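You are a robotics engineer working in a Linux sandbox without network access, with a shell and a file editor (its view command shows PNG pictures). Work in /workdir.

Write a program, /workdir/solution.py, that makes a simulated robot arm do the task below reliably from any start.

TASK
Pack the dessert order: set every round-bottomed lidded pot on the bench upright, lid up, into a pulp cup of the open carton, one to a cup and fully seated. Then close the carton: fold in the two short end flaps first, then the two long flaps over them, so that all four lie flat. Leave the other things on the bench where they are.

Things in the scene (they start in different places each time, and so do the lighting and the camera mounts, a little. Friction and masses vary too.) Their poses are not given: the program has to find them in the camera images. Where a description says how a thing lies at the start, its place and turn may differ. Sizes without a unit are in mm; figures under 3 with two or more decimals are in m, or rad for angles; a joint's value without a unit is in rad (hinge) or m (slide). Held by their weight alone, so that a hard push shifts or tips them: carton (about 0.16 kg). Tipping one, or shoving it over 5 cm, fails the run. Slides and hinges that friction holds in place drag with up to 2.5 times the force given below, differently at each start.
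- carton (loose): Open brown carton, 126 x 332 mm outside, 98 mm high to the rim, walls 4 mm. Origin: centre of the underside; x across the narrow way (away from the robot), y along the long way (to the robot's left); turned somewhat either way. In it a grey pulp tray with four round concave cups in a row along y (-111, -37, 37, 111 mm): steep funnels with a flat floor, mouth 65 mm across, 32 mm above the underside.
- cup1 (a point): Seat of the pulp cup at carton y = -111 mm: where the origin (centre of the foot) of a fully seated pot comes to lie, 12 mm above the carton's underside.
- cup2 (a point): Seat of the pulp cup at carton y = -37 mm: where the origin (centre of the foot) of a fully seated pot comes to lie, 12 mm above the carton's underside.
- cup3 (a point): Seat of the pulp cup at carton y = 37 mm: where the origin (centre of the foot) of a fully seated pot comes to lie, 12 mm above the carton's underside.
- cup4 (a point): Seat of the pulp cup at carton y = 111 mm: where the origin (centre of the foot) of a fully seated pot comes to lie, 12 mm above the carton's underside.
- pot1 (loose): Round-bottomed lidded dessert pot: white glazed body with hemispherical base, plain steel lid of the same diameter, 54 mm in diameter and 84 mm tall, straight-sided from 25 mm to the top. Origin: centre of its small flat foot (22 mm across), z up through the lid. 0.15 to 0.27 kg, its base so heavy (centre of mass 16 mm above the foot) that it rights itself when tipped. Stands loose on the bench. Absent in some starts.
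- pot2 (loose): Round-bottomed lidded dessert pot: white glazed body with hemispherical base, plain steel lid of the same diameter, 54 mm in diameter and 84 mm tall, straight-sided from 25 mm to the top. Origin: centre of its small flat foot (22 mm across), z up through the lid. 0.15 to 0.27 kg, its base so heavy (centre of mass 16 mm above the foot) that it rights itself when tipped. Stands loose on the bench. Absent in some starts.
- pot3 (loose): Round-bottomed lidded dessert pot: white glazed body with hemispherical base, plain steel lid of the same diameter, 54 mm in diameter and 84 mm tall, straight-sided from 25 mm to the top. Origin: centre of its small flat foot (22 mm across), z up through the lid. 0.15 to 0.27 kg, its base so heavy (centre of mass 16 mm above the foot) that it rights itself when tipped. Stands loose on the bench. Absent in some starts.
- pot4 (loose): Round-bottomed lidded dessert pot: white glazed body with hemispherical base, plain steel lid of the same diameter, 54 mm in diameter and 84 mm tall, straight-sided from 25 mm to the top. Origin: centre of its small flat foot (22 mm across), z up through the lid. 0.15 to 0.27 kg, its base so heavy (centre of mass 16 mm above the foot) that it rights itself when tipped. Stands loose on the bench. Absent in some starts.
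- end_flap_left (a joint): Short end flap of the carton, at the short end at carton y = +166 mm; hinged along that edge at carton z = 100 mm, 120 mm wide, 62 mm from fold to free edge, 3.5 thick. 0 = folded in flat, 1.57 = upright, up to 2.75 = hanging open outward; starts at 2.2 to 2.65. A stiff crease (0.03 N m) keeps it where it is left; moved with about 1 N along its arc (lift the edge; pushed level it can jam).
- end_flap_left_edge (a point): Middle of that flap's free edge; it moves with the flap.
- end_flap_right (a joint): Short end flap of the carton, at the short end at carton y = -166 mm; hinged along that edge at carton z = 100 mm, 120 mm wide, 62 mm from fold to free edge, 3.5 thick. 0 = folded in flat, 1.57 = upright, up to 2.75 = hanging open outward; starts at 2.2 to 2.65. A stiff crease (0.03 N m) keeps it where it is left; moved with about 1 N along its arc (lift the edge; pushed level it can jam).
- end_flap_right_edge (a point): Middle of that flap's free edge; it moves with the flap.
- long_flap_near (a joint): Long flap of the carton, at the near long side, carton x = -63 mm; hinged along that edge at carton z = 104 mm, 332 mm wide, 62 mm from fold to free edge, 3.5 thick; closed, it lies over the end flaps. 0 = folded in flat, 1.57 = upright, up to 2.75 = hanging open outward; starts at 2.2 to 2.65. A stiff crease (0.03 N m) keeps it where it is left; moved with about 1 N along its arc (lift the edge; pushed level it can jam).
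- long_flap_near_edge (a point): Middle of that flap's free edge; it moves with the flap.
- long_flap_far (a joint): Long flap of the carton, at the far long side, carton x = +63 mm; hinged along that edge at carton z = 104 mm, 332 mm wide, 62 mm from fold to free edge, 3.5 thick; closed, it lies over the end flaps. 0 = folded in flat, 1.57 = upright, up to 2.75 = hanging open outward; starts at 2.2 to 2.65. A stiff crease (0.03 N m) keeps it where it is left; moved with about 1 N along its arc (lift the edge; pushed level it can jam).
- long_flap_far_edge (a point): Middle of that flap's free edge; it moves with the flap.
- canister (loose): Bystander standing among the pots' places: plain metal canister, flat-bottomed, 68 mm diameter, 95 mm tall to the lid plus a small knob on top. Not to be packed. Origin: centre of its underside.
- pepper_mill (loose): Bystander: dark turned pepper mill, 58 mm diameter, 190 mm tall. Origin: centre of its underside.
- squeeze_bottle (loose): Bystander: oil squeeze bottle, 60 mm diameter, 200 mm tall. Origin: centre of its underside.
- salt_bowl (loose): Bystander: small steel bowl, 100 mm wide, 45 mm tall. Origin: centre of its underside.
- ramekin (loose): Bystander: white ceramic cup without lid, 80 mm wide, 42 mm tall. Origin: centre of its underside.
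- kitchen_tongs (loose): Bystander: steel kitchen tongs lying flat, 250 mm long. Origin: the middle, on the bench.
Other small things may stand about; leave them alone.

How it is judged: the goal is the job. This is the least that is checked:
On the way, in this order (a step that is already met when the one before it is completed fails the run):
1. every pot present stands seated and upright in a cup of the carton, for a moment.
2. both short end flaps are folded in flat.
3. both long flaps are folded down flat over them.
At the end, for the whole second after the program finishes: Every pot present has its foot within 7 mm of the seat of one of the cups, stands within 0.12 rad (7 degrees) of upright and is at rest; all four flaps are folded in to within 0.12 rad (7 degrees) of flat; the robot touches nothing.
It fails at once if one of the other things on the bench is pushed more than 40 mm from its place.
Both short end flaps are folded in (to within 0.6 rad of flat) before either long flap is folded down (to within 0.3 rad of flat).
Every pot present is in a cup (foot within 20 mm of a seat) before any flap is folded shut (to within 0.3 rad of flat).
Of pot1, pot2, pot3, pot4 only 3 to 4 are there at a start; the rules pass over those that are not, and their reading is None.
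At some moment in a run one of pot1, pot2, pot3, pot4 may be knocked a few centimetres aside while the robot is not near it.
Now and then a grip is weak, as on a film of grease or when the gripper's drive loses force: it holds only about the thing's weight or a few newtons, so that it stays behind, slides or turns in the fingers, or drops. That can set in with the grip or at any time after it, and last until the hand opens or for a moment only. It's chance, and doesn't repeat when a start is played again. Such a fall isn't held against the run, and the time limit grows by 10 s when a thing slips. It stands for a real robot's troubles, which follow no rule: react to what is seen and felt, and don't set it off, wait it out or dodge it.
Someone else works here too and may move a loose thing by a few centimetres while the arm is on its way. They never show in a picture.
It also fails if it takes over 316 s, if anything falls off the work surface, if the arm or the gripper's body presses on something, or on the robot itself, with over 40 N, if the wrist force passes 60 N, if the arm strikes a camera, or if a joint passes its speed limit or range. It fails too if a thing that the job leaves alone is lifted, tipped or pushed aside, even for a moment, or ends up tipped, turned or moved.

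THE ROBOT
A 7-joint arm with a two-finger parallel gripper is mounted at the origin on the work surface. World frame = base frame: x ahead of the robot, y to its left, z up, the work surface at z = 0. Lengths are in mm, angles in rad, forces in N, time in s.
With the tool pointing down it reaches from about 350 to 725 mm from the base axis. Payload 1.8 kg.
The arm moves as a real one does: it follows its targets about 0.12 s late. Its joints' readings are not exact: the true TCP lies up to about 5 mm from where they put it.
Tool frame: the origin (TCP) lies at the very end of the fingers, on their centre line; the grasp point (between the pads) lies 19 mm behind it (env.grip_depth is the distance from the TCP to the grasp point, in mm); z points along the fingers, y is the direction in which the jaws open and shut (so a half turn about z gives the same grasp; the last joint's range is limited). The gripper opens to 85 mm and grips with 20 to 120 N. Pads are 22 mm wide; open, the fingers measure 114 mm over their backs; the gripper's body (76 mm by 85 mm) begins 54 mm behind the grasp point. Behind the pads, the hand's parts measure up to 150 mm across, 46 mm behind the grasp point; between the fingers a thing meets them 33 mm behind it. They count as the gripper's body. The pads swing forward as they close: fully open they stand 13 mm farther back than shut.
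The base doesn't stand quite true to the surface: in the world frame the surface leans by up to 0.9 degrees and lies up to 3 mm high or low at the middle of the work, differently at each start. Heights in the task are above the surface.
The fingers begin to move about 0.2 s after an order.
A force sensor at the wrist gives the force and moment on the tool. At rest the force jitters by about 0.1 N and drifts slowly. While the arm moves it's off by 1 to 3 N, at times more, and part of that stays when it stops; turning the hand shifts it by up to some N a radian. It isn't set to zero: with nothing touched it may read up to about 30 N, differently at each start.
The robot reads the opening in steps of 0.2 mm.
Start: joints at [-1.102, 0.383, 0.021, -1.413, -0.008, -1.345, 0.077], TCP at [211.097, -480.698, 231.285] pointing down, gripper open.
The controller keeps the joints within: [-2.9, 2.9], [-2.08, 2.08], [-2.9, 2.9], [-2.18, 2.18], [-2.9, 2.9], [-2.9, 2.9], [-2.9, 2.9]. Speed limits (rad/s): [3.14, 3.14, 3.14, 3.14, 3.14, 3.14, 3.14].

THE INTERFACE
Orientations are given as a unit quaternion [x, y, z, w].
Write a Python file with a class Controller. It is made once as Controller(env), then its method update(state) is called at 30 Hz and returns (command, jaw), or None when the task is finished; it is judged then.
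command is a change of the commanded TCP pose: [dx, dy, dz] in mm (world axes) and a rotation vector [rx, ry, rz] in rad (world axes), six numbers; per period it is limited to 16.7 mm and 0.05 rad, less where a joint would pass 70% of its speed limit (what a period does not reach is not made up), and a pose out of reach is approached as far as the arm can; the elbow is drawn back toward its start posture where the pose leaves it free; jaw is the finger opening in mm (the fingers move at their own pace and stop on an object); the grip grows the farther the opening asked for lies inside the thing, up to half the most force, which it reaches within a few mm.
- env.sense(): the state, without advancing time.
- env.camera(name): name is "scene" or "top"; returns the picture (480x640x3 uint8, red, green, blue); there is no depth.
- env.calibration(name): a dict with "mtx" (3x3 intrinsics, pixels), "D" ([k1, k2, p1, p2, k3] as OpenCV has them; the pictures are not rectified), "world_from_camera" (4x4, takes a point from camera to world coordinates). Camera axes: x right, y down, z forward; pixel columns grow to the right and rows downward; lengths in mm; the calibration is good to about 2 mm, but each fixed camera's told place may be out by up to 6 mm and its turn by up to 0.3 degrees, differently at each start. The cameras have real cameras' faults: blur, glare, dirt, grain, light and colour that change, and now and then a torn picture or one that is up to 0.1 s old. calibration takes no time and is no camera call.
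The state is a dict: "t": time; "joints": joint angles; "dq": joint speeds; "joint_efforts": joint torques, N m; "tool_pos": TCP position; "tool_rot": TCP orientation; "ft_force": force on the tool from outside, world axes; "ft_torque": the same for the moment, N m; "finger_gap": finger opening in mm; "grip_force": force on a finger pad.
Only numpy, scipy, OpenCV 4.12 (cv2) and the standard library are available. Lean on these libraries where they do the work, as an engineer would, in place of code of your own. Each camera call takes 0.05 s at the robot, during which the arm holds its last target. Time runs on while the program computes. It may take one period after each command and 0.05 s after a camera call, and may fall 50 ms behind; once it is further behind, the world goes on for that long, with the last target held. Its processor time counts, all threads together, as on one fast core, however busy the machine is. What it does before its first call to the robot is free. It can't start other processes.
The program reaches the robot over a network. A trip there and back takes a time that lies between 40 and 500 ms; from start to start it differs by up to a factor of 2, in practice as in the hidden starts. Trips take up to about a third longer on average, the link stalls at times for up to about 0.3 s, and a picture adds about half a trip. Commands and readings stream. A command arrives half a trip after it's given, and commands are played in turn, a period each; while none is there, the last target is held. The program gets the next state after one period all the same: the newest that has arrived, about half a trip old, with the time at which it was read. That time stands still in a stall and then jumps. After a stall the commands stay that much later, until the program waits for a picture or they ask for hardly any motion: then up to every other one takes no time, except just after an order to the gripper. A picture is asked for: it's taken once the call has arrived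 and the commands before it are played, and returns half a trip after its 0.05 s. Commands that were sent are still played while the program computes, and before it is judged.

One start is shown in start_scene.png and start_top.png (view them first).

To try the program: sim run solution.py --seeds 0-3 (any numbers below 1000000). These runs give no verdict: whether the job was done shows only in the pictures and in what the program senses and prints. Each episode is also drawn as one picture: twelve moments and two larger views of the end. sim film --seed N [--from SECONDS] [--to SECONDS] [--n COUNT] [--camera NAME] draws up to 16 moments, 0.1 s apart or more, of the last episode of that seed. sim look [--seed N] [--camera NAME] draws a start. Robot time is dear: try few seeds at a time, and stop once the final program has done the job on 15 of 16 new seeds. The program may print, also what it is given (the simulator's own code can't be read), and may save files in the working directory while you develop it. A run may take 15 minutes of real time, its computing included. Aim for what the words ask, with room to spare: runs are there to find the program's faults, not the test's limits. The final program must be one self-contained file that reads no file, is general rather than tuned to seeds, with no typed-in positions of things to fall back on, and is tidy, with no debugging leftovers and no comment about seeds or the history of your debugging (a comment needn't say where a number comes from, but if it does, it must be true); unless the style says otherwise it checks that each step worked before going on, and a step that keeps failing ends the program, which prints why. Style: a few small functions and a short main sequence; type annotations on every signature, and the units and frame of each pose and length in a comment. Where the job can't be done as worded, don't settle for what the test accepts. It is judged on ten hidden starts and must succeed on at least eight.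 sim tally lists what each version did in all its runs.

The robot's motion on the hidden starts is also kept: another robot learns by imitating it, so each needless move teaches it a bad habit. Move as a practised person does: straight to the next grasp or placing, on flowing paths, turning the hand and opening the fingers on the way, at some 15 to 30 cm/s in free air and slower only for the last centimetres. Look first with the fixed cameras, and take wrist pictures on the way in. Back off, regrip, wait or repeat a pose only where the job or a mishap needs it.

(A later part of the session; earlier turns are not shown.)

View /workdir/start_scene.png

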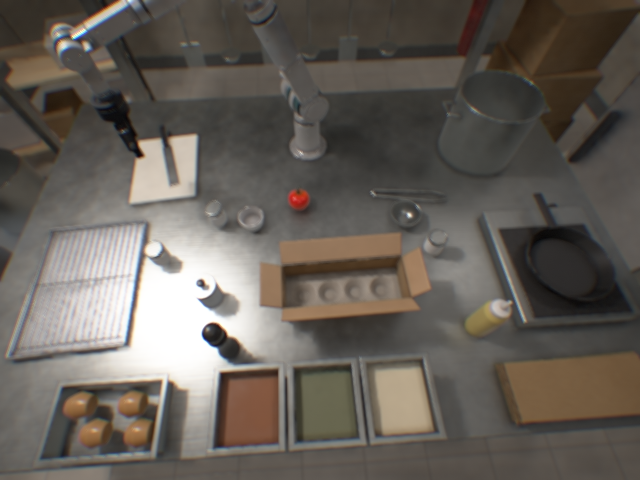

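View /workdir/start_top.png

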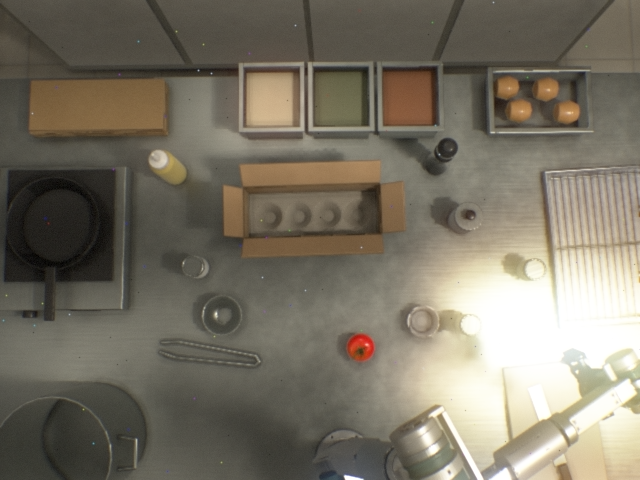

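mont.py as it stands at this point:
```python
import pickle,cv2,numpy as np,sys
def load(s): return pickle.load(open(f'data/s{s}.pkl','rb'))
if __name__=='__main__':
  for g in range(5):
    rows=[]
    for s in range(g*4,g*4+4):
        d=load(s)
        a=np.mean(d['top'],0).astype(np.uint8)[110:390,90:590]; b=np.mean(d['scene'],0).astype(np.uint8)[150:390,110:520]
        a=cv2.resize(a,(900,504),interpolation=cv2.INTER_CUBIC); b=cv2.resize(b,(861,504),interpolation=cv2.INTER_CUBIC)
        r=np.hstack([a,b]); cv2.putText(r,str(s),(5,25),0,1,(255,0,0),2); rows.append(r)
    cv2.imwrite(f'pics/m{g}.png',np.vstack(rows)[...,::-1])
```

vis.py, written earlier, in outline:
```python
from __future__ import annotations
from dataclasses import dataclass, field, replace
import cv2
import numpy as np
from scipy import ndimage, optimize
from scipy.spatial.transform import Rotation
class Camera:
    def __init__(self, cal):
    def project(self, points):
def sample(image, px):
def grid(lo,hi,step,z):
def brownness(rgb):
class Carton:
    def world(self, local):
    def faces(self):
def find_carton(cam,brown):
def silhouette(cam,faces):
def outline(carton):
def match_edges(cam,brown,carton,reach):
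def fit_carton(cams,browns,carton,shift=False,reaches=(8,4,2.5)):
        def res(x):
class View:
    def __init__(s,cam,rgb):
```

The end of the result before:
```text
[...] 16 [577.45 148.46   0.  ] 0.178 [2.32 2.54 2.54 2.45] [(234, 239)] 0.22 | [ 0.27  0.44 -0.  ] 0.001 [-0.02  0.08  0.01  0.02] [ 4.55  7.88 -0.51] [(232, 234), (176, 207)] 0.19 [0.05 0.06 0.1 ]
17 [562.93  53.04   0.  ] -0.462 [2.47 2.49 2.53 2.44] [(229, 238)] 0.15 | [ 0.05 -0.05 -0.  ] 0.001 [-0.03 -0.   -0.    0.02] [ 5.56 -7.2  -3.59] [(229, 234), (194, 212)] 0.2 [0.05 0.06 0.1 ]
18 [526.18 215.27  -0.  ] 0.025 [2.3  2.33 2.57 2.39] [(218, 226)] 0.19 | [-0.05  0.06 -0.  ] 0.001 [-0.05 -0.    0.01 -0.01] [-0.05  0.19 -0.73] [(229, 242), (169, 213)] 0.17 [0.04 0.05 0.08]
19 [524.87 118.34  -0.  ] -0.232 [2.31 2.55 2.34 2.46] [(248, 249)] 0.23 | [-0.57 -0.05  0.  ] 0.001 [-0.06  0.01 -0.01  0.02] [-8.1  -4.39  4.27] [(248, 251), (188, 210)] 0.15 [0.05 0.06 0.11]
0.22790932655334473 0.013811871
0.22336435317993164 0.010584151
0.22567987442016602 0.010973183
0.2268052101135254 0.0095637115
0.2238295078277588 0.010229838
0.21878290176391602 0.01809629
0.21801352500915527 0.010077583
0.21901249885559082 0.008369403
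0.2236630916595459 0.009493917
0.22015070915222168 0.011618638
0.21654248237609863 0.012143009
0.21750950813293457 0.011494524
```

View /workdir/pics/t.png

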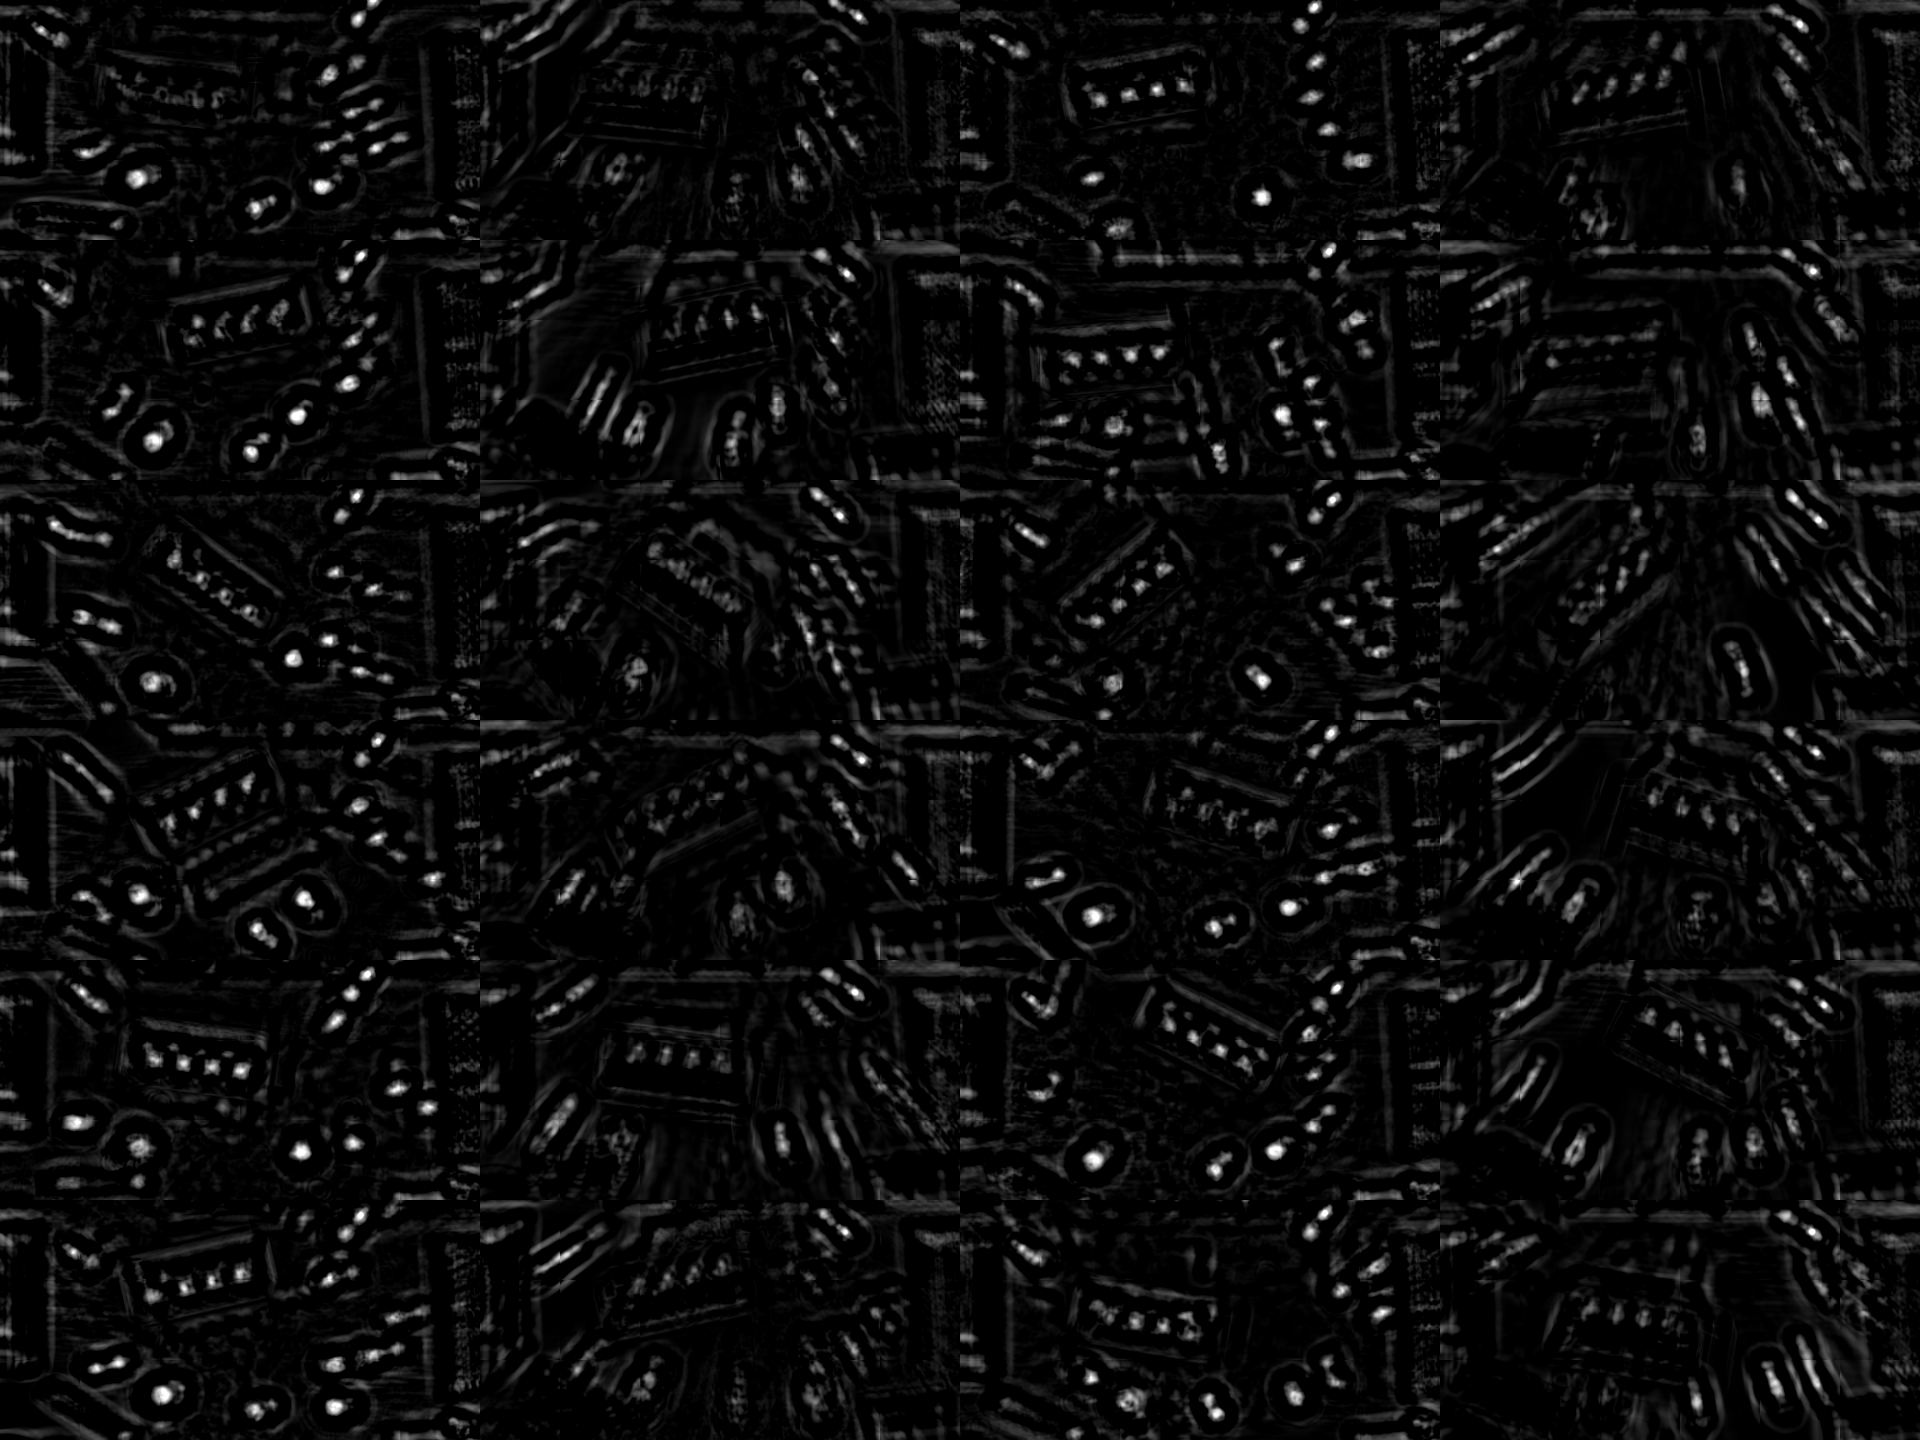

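```bash
cd /workdir; cat > t_hp.py <<'E'
from mont import *
from vis import *
tiles=[]
for s in (0,1,6,9,11,13,16,18):
    d=load(s); r=[]
    for c in('top','scene'):
        cam=Camera(d['cal_'+c]); g=np.log(d[c][0].astype(np.float32).mean(2)+15)
        w=sample(g,cam.project(grid((280,-480),(680,-100),.8,84)))[::-1,::-1]
        sg=2.2 if c=='top' else 3.2
        h=cv2.GaussianBlur(w,(0,0),sg)-cv2.GaussianBlur(w,(0,0),sg*2)
        r.append(np.clip(128+h/np.median(abs(h))*12,0,255))
    tiles.append(np.hstack(r))
cv2.imwrite('pics/t.png',np.hstack([np.vstack(tiles[:4]),np.vstack(tiles[4:])]).astype(np.uint8))
E
python3 t_hp.py; python3 -c "import torch" ; python3 -c "import sklearn"; python3 -c "import matplotlib"; which gcc
```

View /workdir/pics/t.png

```text
Traceback (most recent call last):
  File "<string>", line 1, in <module>
    import torch
ModuleNotFoundError: No module named 'torch'
Traceback (most recent call last):
  File "<string>", line 1, in <module>
    import sklearn
ModuleNotFoundError: No module named 'sklearn'
Traceback (most recent call last):
  File "<string>", line 1, in <module>
    import matplotlib
ModuleNotFoundError: No module named 'matplotlib'
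which: no gcc in (/usr/local/sbin:/usr/local/bin:/usr/sbin:/usr/bin:/sbin:/bin)
```

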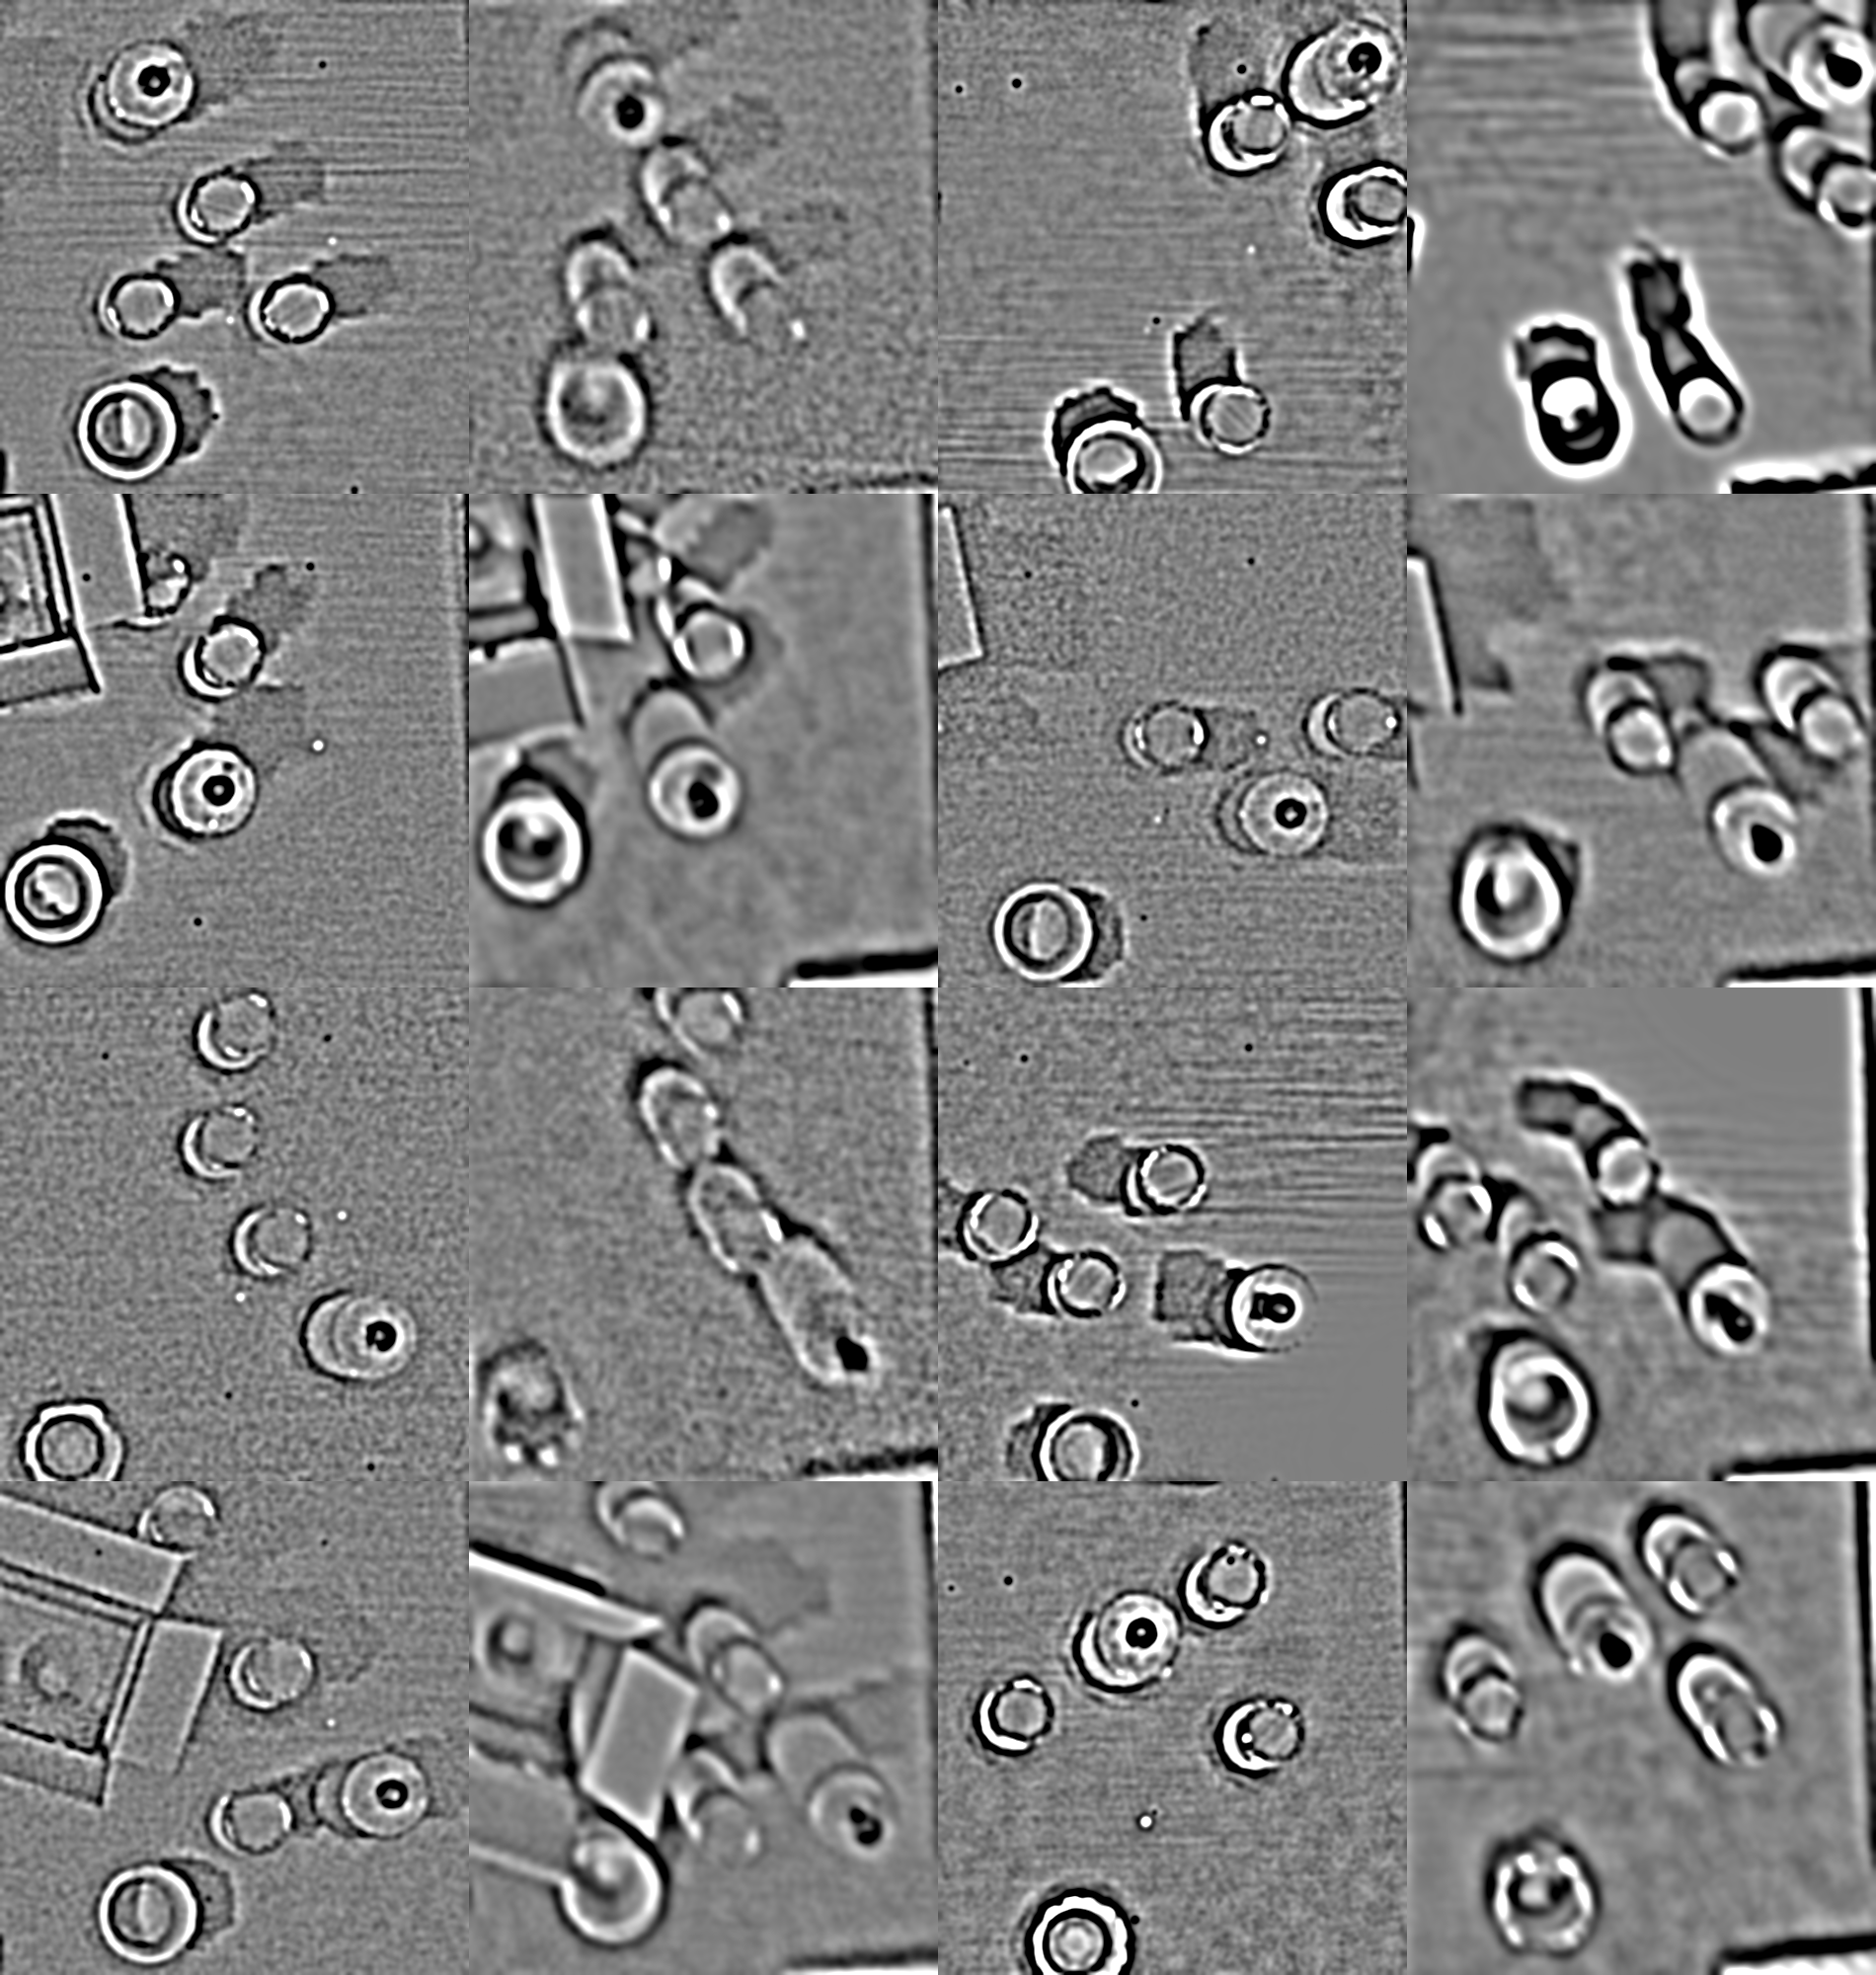

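```bash
cd /workdir; cat > t_ring.py <<'E'
from mont import *
from vis import *
import time,sys
np.set_printoptions(precision=2,suppress=True,linewidth=200)
ST=1.5
def feats(cam,im,z,sig,seenmask):
    g=np.log(im.astype(np.float32).mean(2)+15)
    med=cv2.medianBlur(g,3); g=np.clip(g,med-.08,med+.08)
    G=grid((200,-560),(760,520),ST,z); px=cam.project(G).astype(np.float32)
    w=cv2.GaussianBlur(cv2.remap(g,px[...,0],px[...,1],cv2.INTER_CUBIC),(0,0),sig/ST)
    xx=cv2.Sobel(w,-1,0,2);yy=cv2.Sobel(w,-1,2,0);xy=cv2.Sobel(w,-1,1,1)
    return G,xx,yy,xy,sample(seenmask,px)
def ker(r,wd):
    n=int((r+3*wd)/ST)+1; x,y=np.mgrid[-n:n+1,-n:n+1]*ST; a=np.arctan2(y,x)
    k=np.exp(-.5*((np.hypot(x,y)-r)/wd)**2); k/=k.sum()
    return [q.astype(np.float32) for q in (k*np.cos(2*a),k*np.sin(2*a),k)]
def ring(F,r,wd,eps):
    G,xx,yy,xy,seen=F
    e=xx*xx+yy*yy+2*xy*xy; tr=xx+yy
    den=cv2.GaussianBlur(e,(0,0),2.5/ST)+eps*np.median(e)
    k=ker(r,wd)
    return cv2.filter2D((xx-yy)*tr/den*seen,-1,k[0])+cv2.filter2D(2*xy*tr/den*seen,-1,k[1]),cv2.filter2D(seen,-1,k[2])
def peaks(sc,G,n):
    m=(sc==cv2.dilate(sc,np.ones((31,31)))); i=np.argwhere(m); i=i[np.argsort(-sc[m])][:n]
    return [(G[a,b],sc[a,b]) for a,b in i]
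if __name__=='__main__':
  tiles=[]
  for s in range(20):
    d=load(s); cams=[Camera(d['cal_'+c]) for c in('top','scene')]
    ims=[d[c][0] for c in('top','scene')]
    br=[brownness(i) for i in ims]
    c2=fit_carton(cams[:1],br[:1],find_carton(cams[0],br[0]))[0]
    seen=(cv2.dilate(silhouette(cams[0],c2.faces()),np.ones((5,5)))==0).astype(np.float32)
    t=time.time()
    F=feats(cams[0],ims[0],84,2.,seen); sc,vis=ring(F,24.5,2,4)
    im=sample(ims[0],cams[0].project(F[0]))[::-1,::-1].copy()
    for p,v in peaks(sc,F[0],12):
        u=(int((520-p[1])/ST),int((760-p[0])/ST)); cv2.circle(im,u,1,(255,0,0),-1); cv2.putText(im,'%d'%(v*100),(u[0]+15,u[1]-10),0,.5,(0,255,0))
    tiles.append(im[:,40:680])
  cv2.imwrite('pics/t.png',np.vstack([np.hstack(tiles[i:i+3]) for i in range(0,15,3)])[...,::-1])
E
python3 t_ring.py
```

View /workdir/pics/t.png

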